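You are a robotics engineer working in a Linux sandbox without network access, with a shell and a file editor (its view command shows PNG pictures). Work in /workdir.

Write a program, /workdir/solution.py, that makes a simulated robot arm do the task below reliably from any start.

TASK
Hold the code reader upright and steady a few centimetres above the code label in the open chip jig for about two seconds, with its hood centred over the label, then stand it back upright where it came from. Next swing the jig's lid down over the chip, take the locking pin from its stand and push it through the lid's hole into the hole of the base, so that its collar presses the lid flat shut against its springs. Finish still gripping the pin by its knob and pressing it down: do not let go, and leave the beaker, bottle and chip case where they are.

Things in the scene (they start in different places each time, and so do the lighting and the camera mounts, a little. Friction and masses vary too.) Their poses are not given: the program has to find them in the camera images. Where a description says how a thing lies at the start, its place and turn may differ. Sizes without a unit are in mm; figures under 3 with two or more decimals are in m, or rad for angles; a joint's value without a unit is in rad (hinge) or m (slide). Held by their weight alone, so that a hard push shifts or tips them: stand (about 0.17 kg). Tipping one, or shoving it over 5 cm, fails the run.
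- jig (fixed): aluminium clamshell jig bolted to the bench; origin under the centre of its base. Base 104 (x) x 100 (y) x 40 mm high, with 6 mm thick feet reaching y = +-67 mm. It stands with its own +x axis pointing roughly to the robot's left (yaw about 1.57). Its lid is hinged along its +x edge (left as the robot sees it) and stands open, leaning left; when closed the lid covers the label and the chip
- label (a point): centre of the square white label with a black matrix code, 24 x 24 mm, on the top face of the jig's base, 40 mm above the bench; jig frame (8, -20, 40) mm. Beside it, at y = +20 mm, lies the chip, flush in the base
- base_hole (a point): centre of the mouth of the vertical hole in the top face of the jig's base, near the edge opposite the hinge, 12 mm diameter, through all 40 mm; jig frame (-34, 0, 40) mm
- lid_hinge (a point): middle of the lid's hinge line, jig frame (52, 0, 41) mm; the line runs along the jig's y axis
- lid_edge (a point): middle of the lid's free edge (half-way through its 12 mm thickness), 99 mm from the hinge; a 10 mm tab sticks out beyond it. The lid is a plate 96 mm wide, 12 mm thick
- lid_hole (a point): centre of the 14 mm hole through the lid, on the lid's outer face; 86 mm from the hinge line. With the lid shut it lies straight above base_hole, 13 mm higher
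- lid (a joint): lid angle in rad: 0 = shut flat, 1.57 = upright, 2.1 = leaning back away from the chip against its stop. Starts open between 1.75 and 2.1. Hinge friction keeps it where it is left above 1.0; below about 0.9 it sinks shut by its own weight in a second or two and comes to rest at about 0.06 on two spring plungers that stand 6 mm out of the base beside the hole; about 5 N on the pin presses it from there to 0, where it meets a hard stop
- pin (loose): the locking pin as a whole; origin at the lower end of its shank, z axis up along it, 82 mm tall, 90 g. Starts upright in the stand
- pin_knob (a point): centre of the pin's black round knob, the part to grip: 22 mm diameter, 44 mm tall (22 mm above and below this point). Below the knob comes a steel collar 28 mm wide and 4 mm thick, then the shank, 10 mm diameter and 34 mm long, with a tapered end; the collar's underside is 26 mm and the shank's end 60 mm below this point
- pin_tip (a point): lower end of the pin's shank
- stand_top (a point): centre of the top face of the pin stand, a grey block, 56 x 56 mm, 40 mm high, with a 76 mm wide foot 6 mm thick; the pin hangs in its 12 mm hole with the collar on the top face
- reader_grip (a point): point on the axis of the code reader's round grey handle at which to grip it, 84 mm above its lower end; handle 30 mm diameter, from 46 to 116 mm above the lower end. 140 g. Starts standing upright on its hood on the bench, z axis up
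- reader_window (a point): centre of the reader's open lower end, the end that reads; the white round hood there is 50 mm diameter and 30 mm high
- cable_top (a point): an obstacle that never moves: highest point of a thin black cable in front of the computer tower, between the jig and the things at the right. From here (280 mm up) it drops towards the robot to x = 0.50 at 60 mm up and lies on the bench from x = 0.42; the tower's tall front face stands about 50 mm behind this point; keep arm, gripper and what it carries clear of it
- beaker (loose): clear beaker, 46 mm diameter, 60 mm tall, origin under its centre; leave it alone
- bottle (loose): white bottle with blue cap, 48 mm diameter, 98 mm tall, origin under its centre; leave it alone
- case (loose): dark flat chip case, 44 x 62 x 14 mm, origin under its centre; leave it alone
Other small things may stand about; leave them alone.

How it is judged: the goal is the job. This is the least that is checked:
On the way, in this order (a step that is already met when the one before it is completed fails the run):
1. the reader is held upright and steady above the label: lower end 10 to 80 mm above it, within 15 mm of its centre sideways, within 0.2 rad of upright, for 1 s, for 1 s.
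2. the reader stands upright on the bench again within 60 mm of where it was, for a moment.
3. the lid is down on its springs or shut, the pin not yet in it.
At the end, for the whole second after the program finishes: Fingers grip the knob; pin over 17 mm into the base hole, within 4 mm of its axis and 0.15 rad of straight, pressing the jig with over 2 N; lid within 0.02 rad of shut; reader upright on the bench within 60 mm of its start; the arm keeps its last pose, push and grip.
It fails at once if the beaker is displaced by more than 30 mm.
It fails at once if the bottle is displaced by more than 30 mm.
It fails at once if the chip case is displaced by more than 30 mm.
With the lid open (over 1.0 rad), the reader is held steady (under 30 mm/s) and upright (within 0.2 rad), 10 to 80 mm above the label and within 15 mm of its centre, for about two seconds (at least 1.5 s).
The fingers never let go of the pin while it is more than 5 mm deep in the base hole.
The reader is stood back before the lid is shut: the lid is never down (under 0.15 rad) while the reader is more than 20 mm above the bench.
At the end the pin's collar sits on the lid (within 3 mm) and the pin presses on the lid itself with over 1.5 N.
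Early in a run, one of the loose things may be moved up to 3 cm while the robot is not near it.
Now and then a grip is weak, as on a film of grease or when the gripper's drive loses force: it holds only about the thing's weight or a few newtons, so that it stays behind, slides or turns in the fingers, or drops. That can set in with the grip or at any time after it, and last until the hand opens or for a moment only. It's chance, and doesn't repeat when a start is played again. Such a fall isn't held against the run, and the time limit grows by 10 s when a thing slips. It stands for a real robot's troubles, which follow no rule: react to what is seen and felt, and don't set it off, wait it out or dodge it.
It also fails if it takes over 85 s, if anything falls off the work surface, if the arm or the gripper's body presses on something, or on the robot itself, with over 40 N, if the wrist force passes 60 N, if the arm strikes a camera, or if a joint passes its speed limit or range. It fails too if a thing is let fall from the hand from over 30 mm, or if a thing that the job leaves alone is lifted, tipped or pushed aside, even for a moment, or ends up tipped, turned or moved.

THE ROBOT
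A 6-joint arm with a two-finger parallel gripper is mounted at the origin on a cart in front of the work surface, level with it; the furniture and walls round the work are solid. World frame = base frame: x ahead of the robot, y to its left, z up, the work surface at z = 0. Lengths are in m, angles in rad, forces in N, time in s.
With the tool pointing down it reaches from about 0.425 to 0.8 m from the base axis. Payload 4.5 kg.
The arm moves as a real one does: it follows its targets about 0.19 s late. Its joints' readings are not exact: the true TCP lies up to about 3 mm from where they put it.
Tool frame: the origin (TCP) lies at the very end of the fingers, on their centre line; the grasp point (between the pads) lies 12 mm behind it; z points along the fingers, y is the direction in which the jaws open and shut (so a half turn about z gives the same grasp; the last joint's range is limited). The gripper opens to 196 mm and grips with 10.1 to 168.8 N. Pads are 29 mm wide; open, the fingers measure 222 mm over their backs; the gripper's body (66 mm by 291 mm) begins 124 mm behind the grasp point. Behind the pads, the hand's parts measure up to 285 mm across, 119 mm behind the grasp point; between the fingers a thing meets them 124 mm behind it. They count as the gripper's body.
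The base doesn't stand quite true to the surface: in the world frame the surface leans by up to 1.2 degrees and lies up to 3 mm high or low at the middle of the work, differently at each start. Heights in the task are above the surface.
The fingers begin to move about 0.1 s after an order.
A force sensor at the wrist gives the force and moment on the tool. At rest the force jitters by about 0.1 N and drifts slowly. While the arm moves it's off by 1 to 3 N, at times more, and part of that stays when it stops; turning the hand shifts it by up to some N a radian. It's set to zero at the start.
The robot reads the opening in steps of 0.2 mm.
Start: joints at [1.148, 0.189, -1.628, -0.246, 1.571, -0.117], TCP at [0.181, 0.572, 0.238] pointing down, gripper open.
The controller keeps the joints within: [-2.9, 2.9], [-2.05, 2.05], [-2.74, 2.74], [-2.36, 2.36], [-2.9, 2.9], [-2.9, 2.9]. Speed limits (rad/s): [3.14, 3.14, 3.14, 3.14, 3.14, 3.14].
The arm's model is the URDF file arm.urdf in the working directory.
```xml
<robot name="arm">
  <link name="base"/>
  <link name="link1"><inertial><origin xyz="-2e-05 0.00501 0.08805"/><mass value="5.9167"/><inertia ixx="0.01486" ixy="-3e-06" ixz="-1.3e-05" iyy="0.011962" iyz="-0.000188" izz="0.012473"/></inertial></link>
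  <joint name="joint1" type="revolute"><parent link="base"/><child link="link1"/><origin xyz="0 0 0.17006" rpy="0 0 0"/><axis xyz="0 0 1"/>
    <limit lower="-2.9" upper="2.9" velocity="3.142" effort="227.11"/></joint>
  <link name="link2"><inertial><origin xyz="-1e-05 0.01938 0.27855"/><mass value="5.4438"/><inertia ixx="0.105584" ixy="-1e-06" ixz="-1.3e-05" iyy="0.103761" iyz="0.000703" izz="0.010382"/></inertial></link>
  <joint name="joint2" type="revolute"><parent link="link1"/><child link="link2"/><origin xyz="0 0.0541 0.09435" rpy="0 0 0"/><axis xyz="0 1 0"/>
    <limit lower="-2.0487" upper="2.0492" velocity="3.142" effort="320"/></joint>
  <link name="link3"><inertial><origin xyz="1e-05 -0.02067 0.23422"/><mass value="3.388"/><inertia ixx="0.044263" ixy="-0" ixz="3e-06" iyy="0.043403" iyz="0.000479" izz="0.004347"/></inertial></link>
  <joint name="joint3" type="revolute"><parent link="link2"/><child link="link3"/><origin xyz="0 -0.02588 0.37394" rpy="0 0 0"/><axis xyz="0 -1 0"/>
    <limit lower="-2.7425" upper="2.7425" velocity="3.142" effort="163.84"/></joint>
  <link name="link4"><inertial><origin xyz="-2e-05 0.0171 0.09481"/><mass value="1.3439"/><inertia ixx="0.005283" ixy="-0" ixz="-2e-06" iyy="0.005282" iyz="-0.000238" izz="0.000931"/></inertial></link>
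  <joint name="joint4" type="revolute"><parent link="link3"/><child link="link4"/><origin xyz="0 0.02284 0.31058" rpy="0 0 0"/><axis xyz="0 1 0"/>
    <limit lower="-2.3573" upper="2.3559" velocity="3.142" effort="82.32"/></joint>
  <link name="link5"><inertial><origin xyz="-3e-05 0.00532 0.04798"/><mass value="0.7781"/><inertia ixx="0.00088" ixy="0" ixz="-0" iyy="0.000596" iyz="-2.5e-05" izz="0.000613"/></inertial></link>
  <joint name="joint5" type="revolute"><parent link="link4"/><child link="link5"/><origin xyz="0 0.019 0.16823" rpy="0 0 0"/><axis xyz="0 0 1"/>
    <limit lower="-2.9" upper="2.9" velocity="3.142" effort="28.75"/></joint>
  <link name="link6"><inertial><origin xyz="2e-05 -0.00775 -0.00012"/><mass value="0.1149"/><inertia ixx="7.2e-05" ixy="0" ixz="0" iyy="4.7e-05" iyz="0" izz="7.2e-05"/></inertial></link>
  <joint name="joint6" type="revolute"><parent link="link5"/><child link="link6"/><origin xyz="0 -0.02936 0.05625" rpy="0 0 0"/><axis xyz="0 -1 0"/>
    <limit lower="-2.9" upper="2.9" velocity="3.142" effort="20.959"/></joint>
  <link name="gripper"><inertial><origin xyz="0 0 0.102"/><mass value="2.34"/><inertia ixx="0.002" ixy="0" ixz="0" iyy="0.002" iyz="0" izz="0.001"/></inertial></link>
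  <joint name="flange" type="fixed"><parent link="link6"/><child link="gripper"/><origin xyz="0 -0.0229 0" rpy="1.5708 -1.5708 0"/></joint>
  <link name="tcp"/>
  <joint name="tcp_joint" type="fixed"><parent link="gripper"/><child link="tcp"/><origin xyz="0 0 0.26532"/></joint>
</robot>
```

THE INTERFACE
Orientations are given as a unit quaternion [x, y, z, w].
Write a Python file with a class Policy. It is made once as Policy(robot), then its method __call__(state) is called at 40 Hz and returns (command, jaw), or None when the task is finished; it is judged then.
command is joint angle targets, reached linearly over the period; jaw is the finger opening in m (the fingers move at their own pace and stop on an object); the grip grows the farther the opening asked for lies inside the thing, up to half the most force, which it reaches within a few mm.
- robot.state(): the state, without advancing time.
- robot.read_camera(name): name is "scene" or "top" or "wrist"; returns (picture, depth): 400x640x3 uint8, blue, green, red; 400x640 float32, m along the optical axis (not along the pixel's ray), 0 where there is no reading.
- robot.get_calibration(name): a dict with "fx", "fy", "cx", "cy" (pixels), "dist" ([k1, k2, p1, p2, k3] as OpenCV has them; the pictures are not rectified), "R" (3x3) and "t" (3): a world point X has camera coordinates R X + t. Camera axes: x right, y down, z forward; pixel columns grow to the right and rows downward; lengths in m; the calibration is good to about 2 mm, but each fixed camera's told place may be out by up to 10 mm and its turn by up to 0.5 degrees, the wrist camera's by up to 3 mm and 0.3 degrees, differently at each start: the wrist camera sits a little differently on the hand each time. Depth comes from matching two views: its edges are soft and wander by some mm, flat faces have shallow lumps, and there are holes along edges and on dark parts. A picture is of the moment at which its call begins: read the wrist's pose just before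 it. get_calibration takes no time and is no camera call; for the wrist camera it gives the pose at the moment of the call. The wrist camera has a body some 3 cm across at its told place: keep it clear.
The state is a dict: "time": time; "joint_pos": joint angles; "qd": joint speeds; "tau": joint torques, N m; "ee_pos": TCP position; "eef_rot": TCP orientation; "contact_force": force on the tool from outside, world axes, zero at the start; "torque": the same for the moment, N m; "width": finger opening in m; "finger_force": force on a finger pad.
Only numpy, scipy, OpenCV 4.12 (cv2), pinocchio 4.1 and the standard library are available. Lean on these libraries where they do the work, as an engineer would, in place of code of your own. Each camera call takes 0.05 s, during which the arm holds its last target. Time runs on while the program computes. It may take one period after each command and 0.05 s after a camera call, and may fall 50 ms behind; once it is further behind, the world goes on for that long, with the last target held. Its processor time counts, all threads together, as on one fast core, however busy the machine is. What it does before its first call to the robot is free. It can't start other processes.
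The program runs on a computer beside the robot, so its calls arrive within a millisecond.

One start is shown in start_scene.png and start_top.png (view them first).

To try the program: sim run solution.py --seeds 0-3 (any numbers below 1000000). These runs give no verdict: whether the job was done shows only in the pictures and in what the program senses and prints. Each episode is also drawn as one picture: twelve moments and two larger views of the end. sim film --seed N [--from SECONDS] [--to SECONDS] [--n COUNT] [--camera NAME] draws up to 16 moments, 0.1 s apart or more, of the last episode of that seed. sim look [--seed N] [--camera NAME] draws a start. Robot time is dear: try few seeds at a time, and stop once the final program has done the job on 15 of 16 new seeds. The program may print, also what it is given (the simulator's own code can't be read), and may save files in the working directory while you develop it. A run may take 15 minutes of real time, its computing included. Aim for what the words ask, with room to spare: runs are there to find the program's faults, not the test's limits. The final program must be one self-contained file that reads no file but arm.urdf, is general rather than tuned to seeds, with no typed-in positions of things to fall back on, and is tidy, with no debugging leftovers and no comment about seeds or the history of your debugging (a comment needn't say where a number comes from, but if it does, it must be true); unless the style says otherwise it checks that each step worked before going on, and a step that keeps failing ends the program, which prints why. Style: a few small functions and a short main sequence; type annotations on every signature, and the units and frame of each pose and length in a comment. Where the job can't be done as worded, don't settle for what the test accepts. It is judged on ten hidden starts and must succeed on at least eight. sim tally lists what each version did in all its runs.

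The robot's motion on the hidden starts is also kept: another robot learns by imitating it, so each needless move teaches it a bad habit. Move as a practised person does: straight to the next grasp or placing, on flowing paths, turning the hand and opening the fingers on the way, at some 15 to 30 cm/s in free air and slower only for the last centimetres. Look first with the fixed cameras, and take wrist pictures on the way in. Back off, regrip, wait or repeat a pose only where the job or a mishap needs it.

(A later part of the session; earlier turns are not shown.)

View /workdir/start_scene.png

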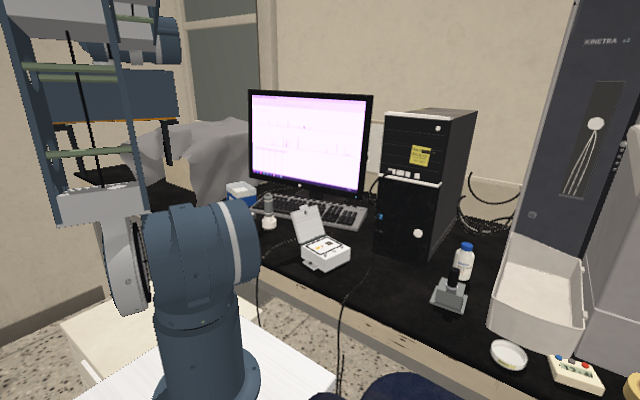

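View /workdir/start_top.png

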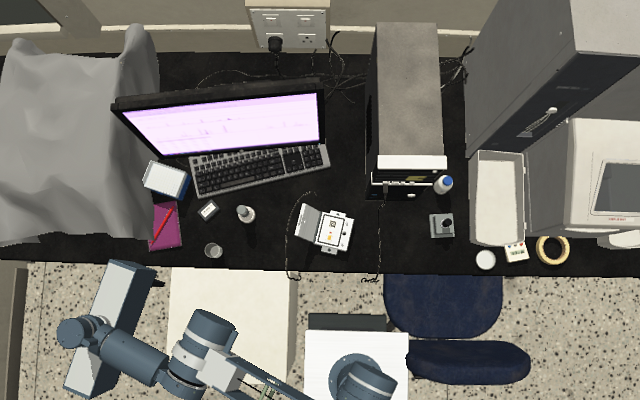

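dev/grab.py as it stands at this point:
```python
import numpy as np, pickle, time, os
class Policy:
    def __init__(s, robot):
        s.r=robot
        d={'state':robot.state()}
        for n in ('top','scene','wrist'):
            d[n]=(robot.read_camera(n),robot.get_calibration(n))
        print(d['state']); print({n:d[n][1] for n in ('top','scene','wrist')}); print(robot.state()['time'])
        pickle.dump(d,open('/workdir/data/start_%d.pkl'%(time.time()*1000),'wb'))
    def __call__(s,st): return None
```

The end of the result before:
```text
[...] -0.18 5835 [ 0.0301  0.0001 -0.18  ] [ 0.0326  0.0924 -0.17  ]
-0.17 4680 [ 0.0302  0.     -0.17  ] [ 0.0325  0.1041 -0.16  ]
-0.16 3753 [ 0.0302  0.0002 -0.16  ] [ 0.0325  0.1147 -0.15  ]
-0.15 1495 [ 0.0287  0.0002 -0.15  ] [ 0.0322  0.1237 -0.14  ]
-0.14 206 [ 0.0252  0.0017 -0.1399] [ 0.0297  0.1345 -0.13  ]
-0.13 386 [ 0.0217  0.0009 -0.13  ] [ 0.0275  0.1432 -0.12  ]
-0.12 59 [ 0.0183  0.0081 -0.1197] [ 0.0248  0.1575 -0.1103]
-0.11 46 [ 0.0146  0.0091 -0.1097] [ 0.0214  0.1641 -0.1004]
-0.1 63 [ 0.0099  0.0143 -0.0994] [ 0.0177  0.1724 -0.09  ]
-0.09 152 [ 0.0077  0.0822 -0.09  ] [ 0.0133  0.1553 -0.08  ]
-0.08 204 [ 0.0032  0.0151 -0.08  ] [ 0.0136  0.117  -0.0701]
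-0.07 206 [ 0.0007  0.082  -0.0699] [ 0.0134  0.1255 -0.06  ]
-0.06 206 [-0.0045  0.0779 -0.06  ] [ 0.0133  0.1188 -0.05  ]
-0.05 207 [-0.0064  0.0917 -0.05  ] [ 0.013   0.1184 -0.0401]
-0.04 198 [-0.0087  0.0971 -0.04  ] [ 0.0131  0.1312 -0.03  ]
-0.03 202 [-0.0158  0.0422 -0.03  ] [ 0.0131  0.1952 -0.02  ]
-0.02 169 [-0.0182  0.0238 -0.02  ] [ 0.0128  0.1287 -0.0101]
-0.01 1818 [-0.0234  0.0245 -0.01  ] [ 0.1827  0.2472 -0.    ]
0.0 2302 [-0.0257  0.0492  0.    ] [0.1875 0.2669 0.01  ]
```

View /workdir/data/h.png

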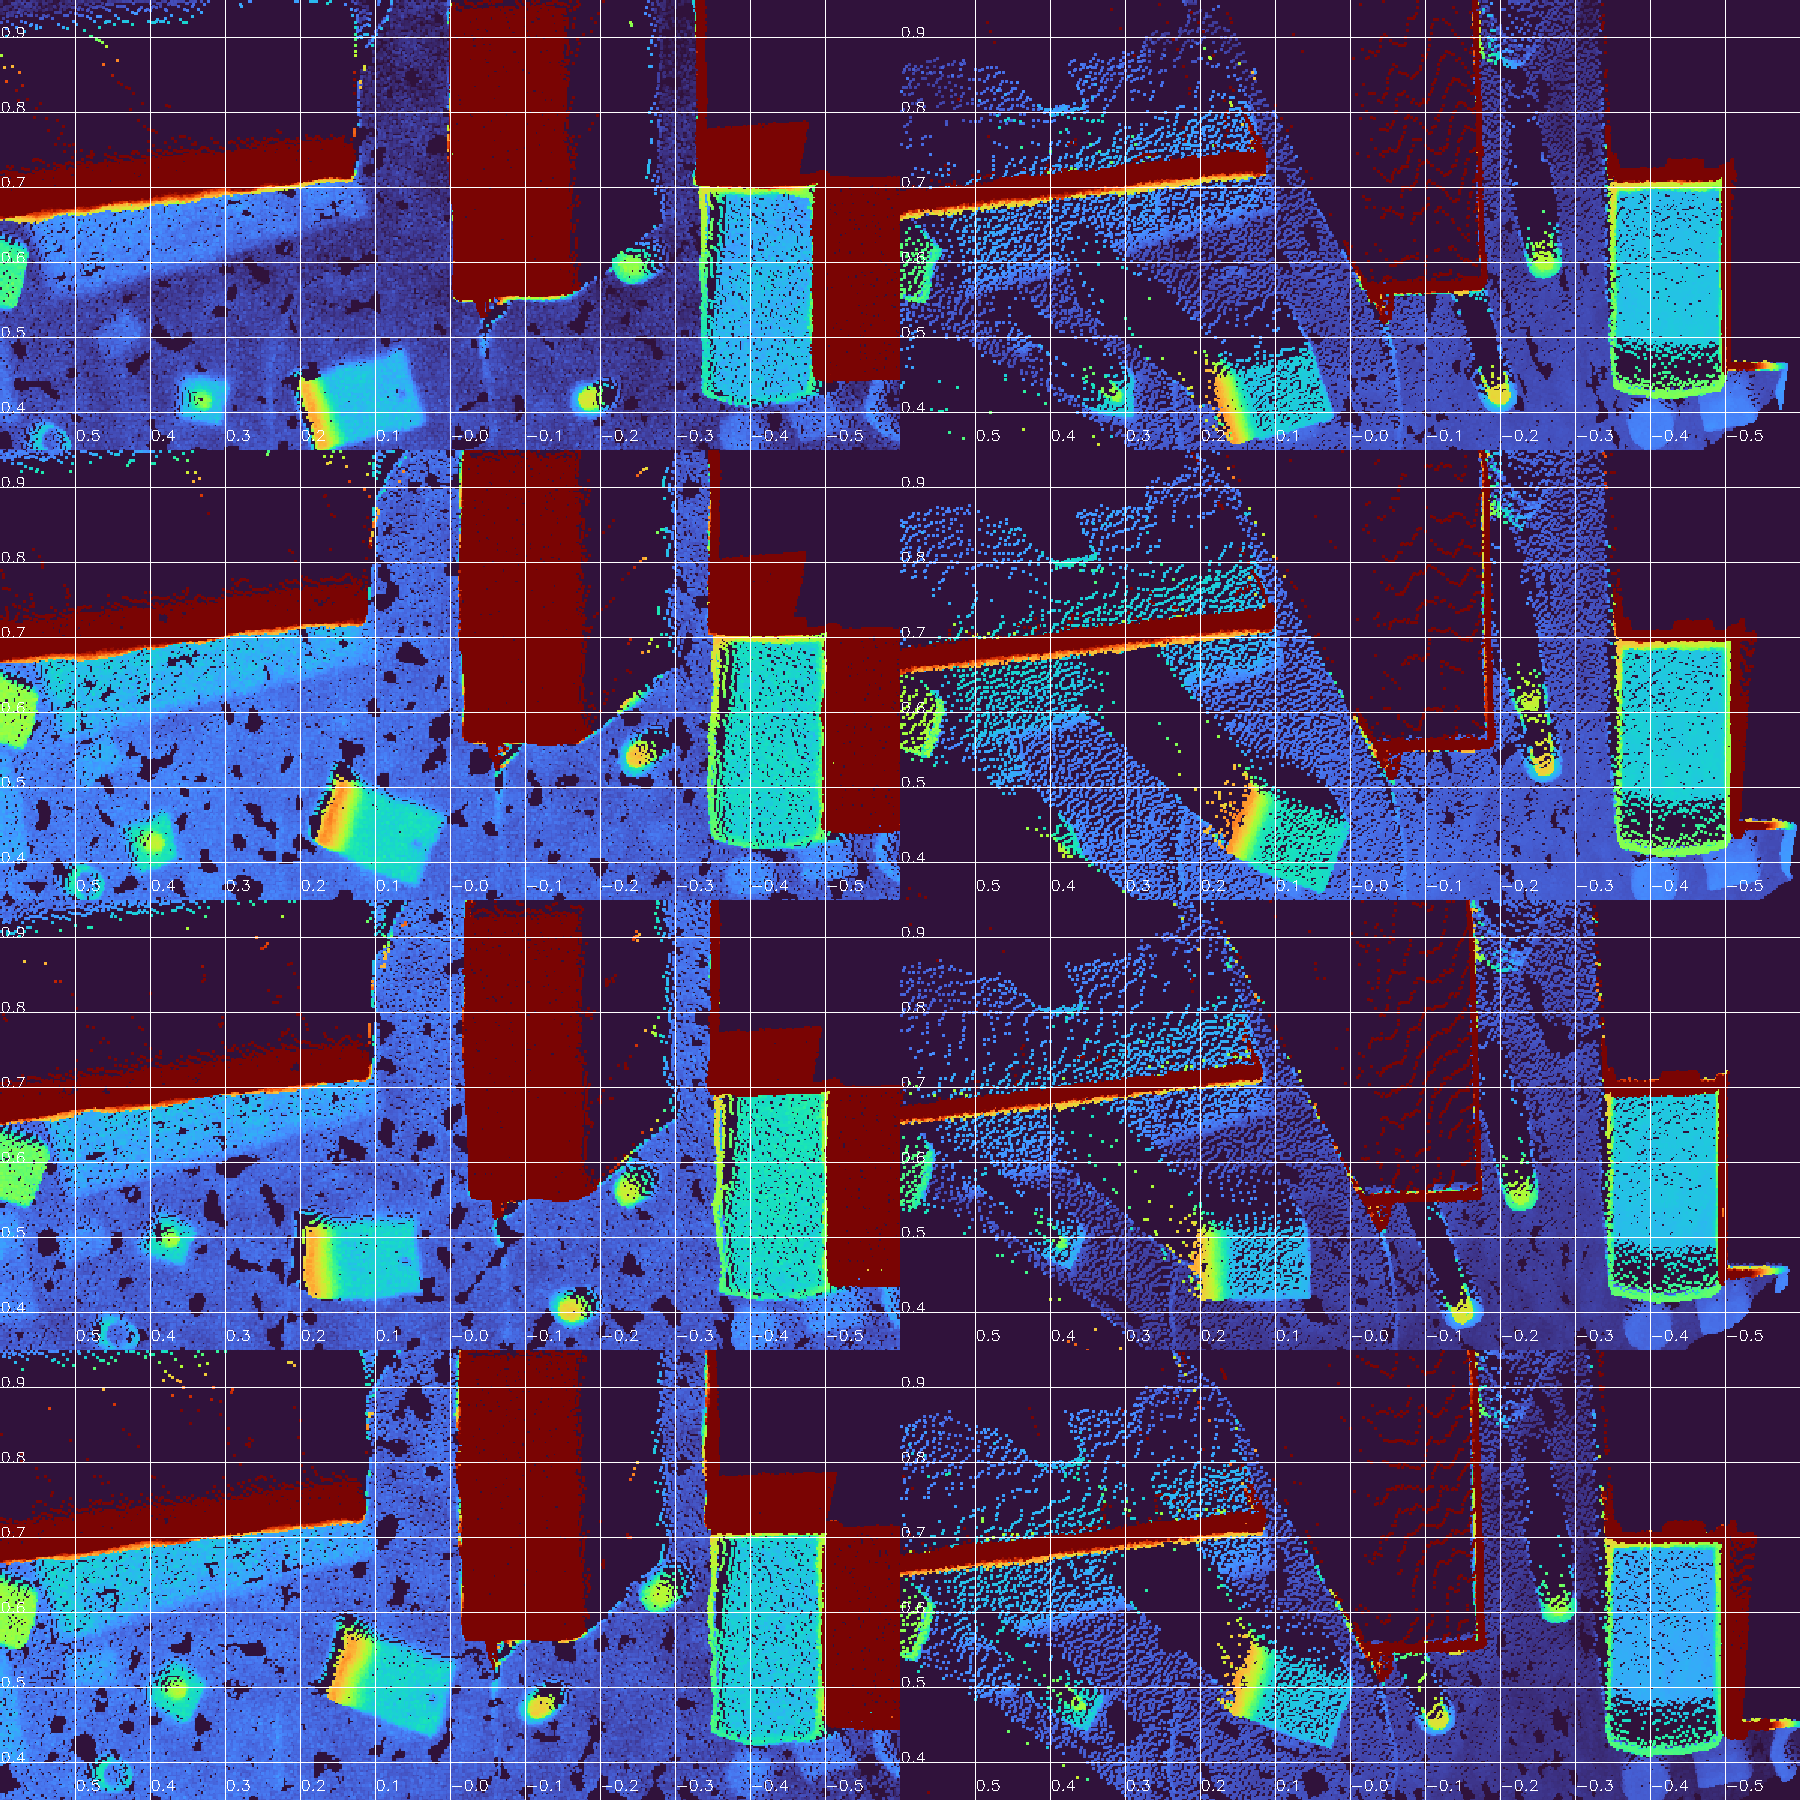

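```bash
cd /workdir; sim run dev/grab.py --seeds 12-27 >/dev/null; cat > dev/top.py <<'E'
import pickle,glob,cv2,numpy as np,time
np.set_printoptions(precision=3,suppress=True,linewidth=200)
fs=sorted(glob.glob('data/start_*'))
def cloud(im,z,c):
    v,u=np.nonzero(z>0)
    K=np.array([[c['fx'],0,c['cx']],[0,c['fy'],c['cy']],[0,0,1]])
    n=cv2.undistortPoints(np.c_[u,v].astype('f4')[:,None],K,c['dist'])[:,0]
    P=np.c_[n,np.ones(len(n))]*z[v,u][:,None]
    return (P-c['t'])@c['R'],im[v,u]
def plane(P):
    Q=P[(P[:,0]>.36)&(P[:,0]<.6)&(P[:,1]>-.3)&(P[:,1]<.5)&(abs(P[:,2])<.04)]
    A=np.c_[Q[:,0]-.45,Q[:,1]-.1,np.ones(len(Q))];w=np.array([0,0,np.median(Q[:,2])])
    for tol in(.015,.008,.004,.004):
        m=abs(A@w-Q[:,2])<tol;w=np.linalg.lstsq(A[m],Q[m,2],rcond=None)[0]
    return w
if __name__=='__main__':
  out=[]
  for f in fs:
    d=pickle.load(open(f,'rb'))
    s=''
    for n in('scene','top'):
        P,C=cloud(*d[n][0],d[n][1]);w=plane(P);P[:,2]-=np.c_[P[:,0]-.45,P[:,1]-.1,np.ones(len(P))]@w
        T=P[(P[:,2]>.15)&(P[:,0]>.45)&(P[:,0]<.65)&(P[:,1]<.08)&(P[:,1]>-.22)]
        F=T[T[:,2]>.33]; fx=np.percentile(F[:,0],3)
        cb=T[T[:,0]<fx-.018]
        s+=f"{n} {w*1000} face {fx:.3f} y {np.percentile(F[:,1],[1,99])} top {np.percentile(F[:,2],95):.3f} cable {len(cb)} {np.median(cb,0)} {cb[:,0].min() if len(cb) else 0:.3f}| "
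    print(s)
    H=np.full((200,450),-1.)
    i=((0.7-P[:,0])/.002).astype(int);j=((0.55-P[:,1])/.002).astype(int)
    m=(i>=0)&(i<200)&(j>=0)&(j<450)
    np.maximum.at(H,(i[m],j[m]),P[m,2]);H=cv2.dilate(H,np.ones((2,2)))
    out.append(cv2.applyColorMap(np.clip((H+.01)/.16*255,0,255).astype('u1'),cv2.COLORMAP_TURBO))
  cv2.imwrite('data/h.png',np.vstack([np.hstack(out[i:i+4]) for i in range(0,28,4)]))
E
python3 dev/top.py
```

View /workdir/data/h.png

```text
scene [-14.195   8.768   0.521] face 0.568 y [-0.179 -0.02 ] top 0.416 cable 87 [ 0.532 -0.043  0.238] 0.520| top [-23.419   6.059  -5.624] face 0.560 y [-0.162 -0.005] top 0.420 cable 28 [ 0.537 -0.041  0.262] 0.529| 
scene [-4.113 22.053 10.344] face 0.556 y [-0.189 -0.029] top 0.415 cable 100 [ 0.522 -0.052  0.23 ] 0.512| top [-0.223 14.393  8.567] face 0.564 y [-0.177 -0.021] top 0.419 cable 28 [ 0.54  -0.059  0.24 ] 0.528| 
scene [22.739  7.266 -5.629] face 0.551 y [-0.172 -0.018] top 0.416 cable 98 [ 0.52  -0.038  0.226] 0.511| top [18.961  1.775  3.024] face 0.553 y [-0.179 -0.024] top 0.418 cable 15 [ 0.53  -0.061  0.257] 0.527| 
scene [ 3.808 25.883 -0.904] face 0.552 y [-0.177 -0.014] top 0.416 cable 70 [ 0.52  -0.041  0.239] 0.511| top [ 5.694 17.85   5.121] face 0.566 y [-0.176 -0.02 ] top 0.420 cable 25 [ 0.541 -0.056  0.245] 0.528| 
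scene [ 0.706 18.261 -3.725] face 0.564 y [-0.178 -0.017] top 0.417 cable 98 [ 0.53  -0.043  0.226] 0.521| top [-4.315 16.891 -7.788] face 0.558 y [-0.178 -0.024] top 0.420 cable 20 [ 0.535 -0.055  0.255] 0.518| 
scene [-13.778  -0.435   7.311] face 0.557 y [-0.171 -0.015] top 0.415 cable 102 [ 0.522 -0.04   0.223] 0.512| top [-11.305  -0.513  -3.927] face 0.557 y [-0.167 -0.014] top 0.419 cable 29 [ 0.533 -0.047  0.25 ] 0.516| 
scene [-9.948  7.616 10.261] face 0.565 y [-0.171 -0.014] top 0.416 cable 105 [ 0.529 -0.038  0.229] 0.520| top [-13.405  -1.505   7.177] face 0.566 y [-0.176 -0.02 ] top 0.420 cable 13 [ 0.543 -0.052  0.262] 0.538| 
scene [ 9.31  24.495 -1.392] face 0.553 y [-0.183 -0.02 ] top 0.416 cable 84 [ 0.523 -0.045  0.238] 0.510| top [21.148 18.34   1.08 ] face 0.559 y [-0.175 -0.021] top 0.420 cable 13 [ 0.537 -0.055  0.262] 0.532| 
scene [-0.866 -1.438  1.879] face 0.566 y [-0.175 -0.018] top 0.417 cable 80 [ 0.534 -0.043  0.241] 0.521| top [-9.089 -0.576  4.109] face 0.562 y [-0.18 -0.02] top 0.420 cable 11 [ 0.539 -0.053  0.265] 0.521| 
scene [-9.748  3.295  7.299] face 0.555 y [-0.172 -0.016] top 0.415 cable 84 [ 0.52  -0.039  0.209] 0.511| top [-8.349 -9.124  2.14 ] face 0.576 y [-0.166 -0.01 ] top 0.419 cable 15 [ 0.552 -0.043  0.267] 0.547| 
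scene [-12.036  16.575  12.921] face 0.559 y [-0.179 -0.021] top 0.413 cable 108 [ 0.525 -0.044  0.224] 0.515| top [-11.672  15.853  -4.833] face 0.565 y [-0.171 -0.017] top 0.421 cable 22 [ 0.541 -0.05   0.256] 0.534| 
scene [ 3.018 -5.924 -7.897] face 0.552 y [-0.172 -0.01 ] top 0.417 cable 98 [ 0.522 -0.041  0.244] 0.508| top [-0.429 -8.921 -6.548] face 0.546 y [-0.168 -0.013] top 0.419 cable 25 [ 0.524 -0.054  0.255] 0.515| 
scene [20.285 -8.927 -1.612] face 0.553 y [-0.172 -0.015] top 0.418 cable 66 [ 0.523 -0.041  0.242] 0.512| top [20.775 -4.066 -1.409] face 0.555 y [-0.161 -0.006] top 0.420 cable 19 [ 0.534 -0.043  0.255] 0.528| 
scene [8.864 2.772 5.349] face 0.549 y [-0.167 -0.01 ] top 0.416 cable 89 [ 0.52  -0.033  0.226] 0.510| top [ 8.132 -7.212 -1.353] face 0.558 y [-0.158 -0.002] top 0.421 cable 16 [ 0.534 -0.038  0.26 ] 0.528| 
scene [-4.453  8.949  7.018] face 0.554 y [-0.179 -0.021] top 0.414 cable 74 [ 0.521 -0.046  0.243] 0.510| top [-0.314  7.512  2.32 ] face 0.572 y [-0.169 -0.014] top 0.420 cable 14 [ 0.548 -0.046  0.264] 0.542| 
scene [ 6.136 23.655 -1.104] face 0.552 y [-0.191 -0.037] top 0.415 cable 78 [ 0.522 -0.054  0.245] 0.512| top [ 3.871 19.146 -1.106] face 0.559 y [-0.175 -0.018] top 0.419 cable 21 [ 0.535 -0.049  0.26 ] 0.527| 
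scene [ 4.523 21.499  4.712] face 0.559 y [-0.173 -0.016] top 0.415 cable 88 [ 0.525 -0.038  0.22 ] 0.517| top [ 3.957 16.525 -3.256] face 0.550 y [-0.177 -0.016] top 0.420 cable 27 [ 0.527 -0.051  0.249] 0.515| 
scene [ 6.845 12.897 -4.93 ] face 0.549 y [-0.173 -0.015] top 0.417 cable 81 [ 0.521 -0.036  0.237] 0.507| top [17.371 12.673 -6.03 ] face 0.564 y [-0.164 -0.007] top 0.418 cable 17 [ 0.54  -0.044  0.256] 0.535| 
scene [21.24  10.752  1.179] face 0.553 y [-0.183 -0.027] top 0.416 cable 107 [ 0.521 -0.05   0.225] 0.513| top [12.418  8.956 -3.635] face 0.556 y [-0.166 -0.012] top 0.419 cable 15 [ 0.534 -0.042  0.261] 0.530| 
scene [-1.518  2.492  0.618] face 0.561 y [-0.172 -0.014] top 0.417 cable 86 [ 0.527 -0.038  0.233] 0.520| top [ -3.725 -12.679   3.369] face 0.556 y [-0.178 -0.018] top 0.421 cable 28 [ 0.53  -0.06   0.258] 0.523| 
scene [13.509 -7.879  9.276] face 0.549 y [-0.18 -0.02] top 0.415 cable 87 [ 0.516 -0.048  0.232] 0.509| top [  0.545 -17.978   1.954] face 0.556 y [-0.172 -0.019] top 0.422 cable 31 [ 0.532 -0.062  0.242] 0.524| 
scene [-11.806   0.429  16.827] face 0.564 y [-0.175 -0.018] top 0.417 cable 101 [ 0.53  -0.043  0.238] 0.517| top [-11.686  -3.509  13.038] face 0.576 y [-0.16  -0.005] top 0.420 cable 24 [ 0.551 -0.042  0.253] 0.542| 
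scene [-15.285  -0.001  -7.677] face 0.556 y [-0.173 -0.016] top 0.417 cable 93 [ 0.52  -0.041  0.237] 0.511| top [-7.232 -3.331  2.94 ] face 0.558 y [-0.174 -0.019] top 0.419 cable 14 [ 0.537 -0.053  0.261] 0.533| 
scene [14.885 -3.872  5.324] face 0.552 y [-0.173 -0.015] top 0.416 cable 72 [ 0.524 -0.041  0.238] 0.512| top [14.915 -9.347 -0.415] face 0.558 y [-0.174 -0.022] top 0.420 cable 20 [ 0.532 -0.059  0.252] 0.524| 
scene [13.494 15.745 -7.053] face 0.553 y [-0.171 -0.015] top 0.417 cable 80 [ 0.52  -0.036  0.23 ] 0.511| top [ 8.443 18.867 -2.502] face 0.549 y [-0.166 -0.009] top 0.419 cable 12 [ 0.527 -0.044  0.264] 0.521| 
scene [-19.781   1.665  -4.201] face 0.560 y [-0.184 -0.027] top 0.417 cable 89 [ 0.528 -0.05   0.226] 0.516| top [-16.532  -9.24   -1.106] face 0.558 y [-0.172 -0.014] top 0.418 cable 30 [ 0.536 -0.053  0.255] 0.529| 
scene [-0.501  0.625 -7.479] face 0.556 y [-0.162 -0.005] top 0.415 cable 65 [ 0.525 -0.032  0.247] 0.514| top [-2.948 -2.421 -6.707] face 0.551 y [-0.164 -0.01 ] top 0.419 cable 19 [ 0.526 -0.045  0.262] 0.519| 
scene [16.58  18.871 -2.097] face 0.555 y [-0.175 -0.015] top 0.416 cable 98 [ 0.525 -0.039  0.226] 0.513| top [10.238  6.237  0.346] face 0.564 y [-0.178 -0.022] top 0.421 cable 21 [ 0.541 -0.057  0.251] 0.537|
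```

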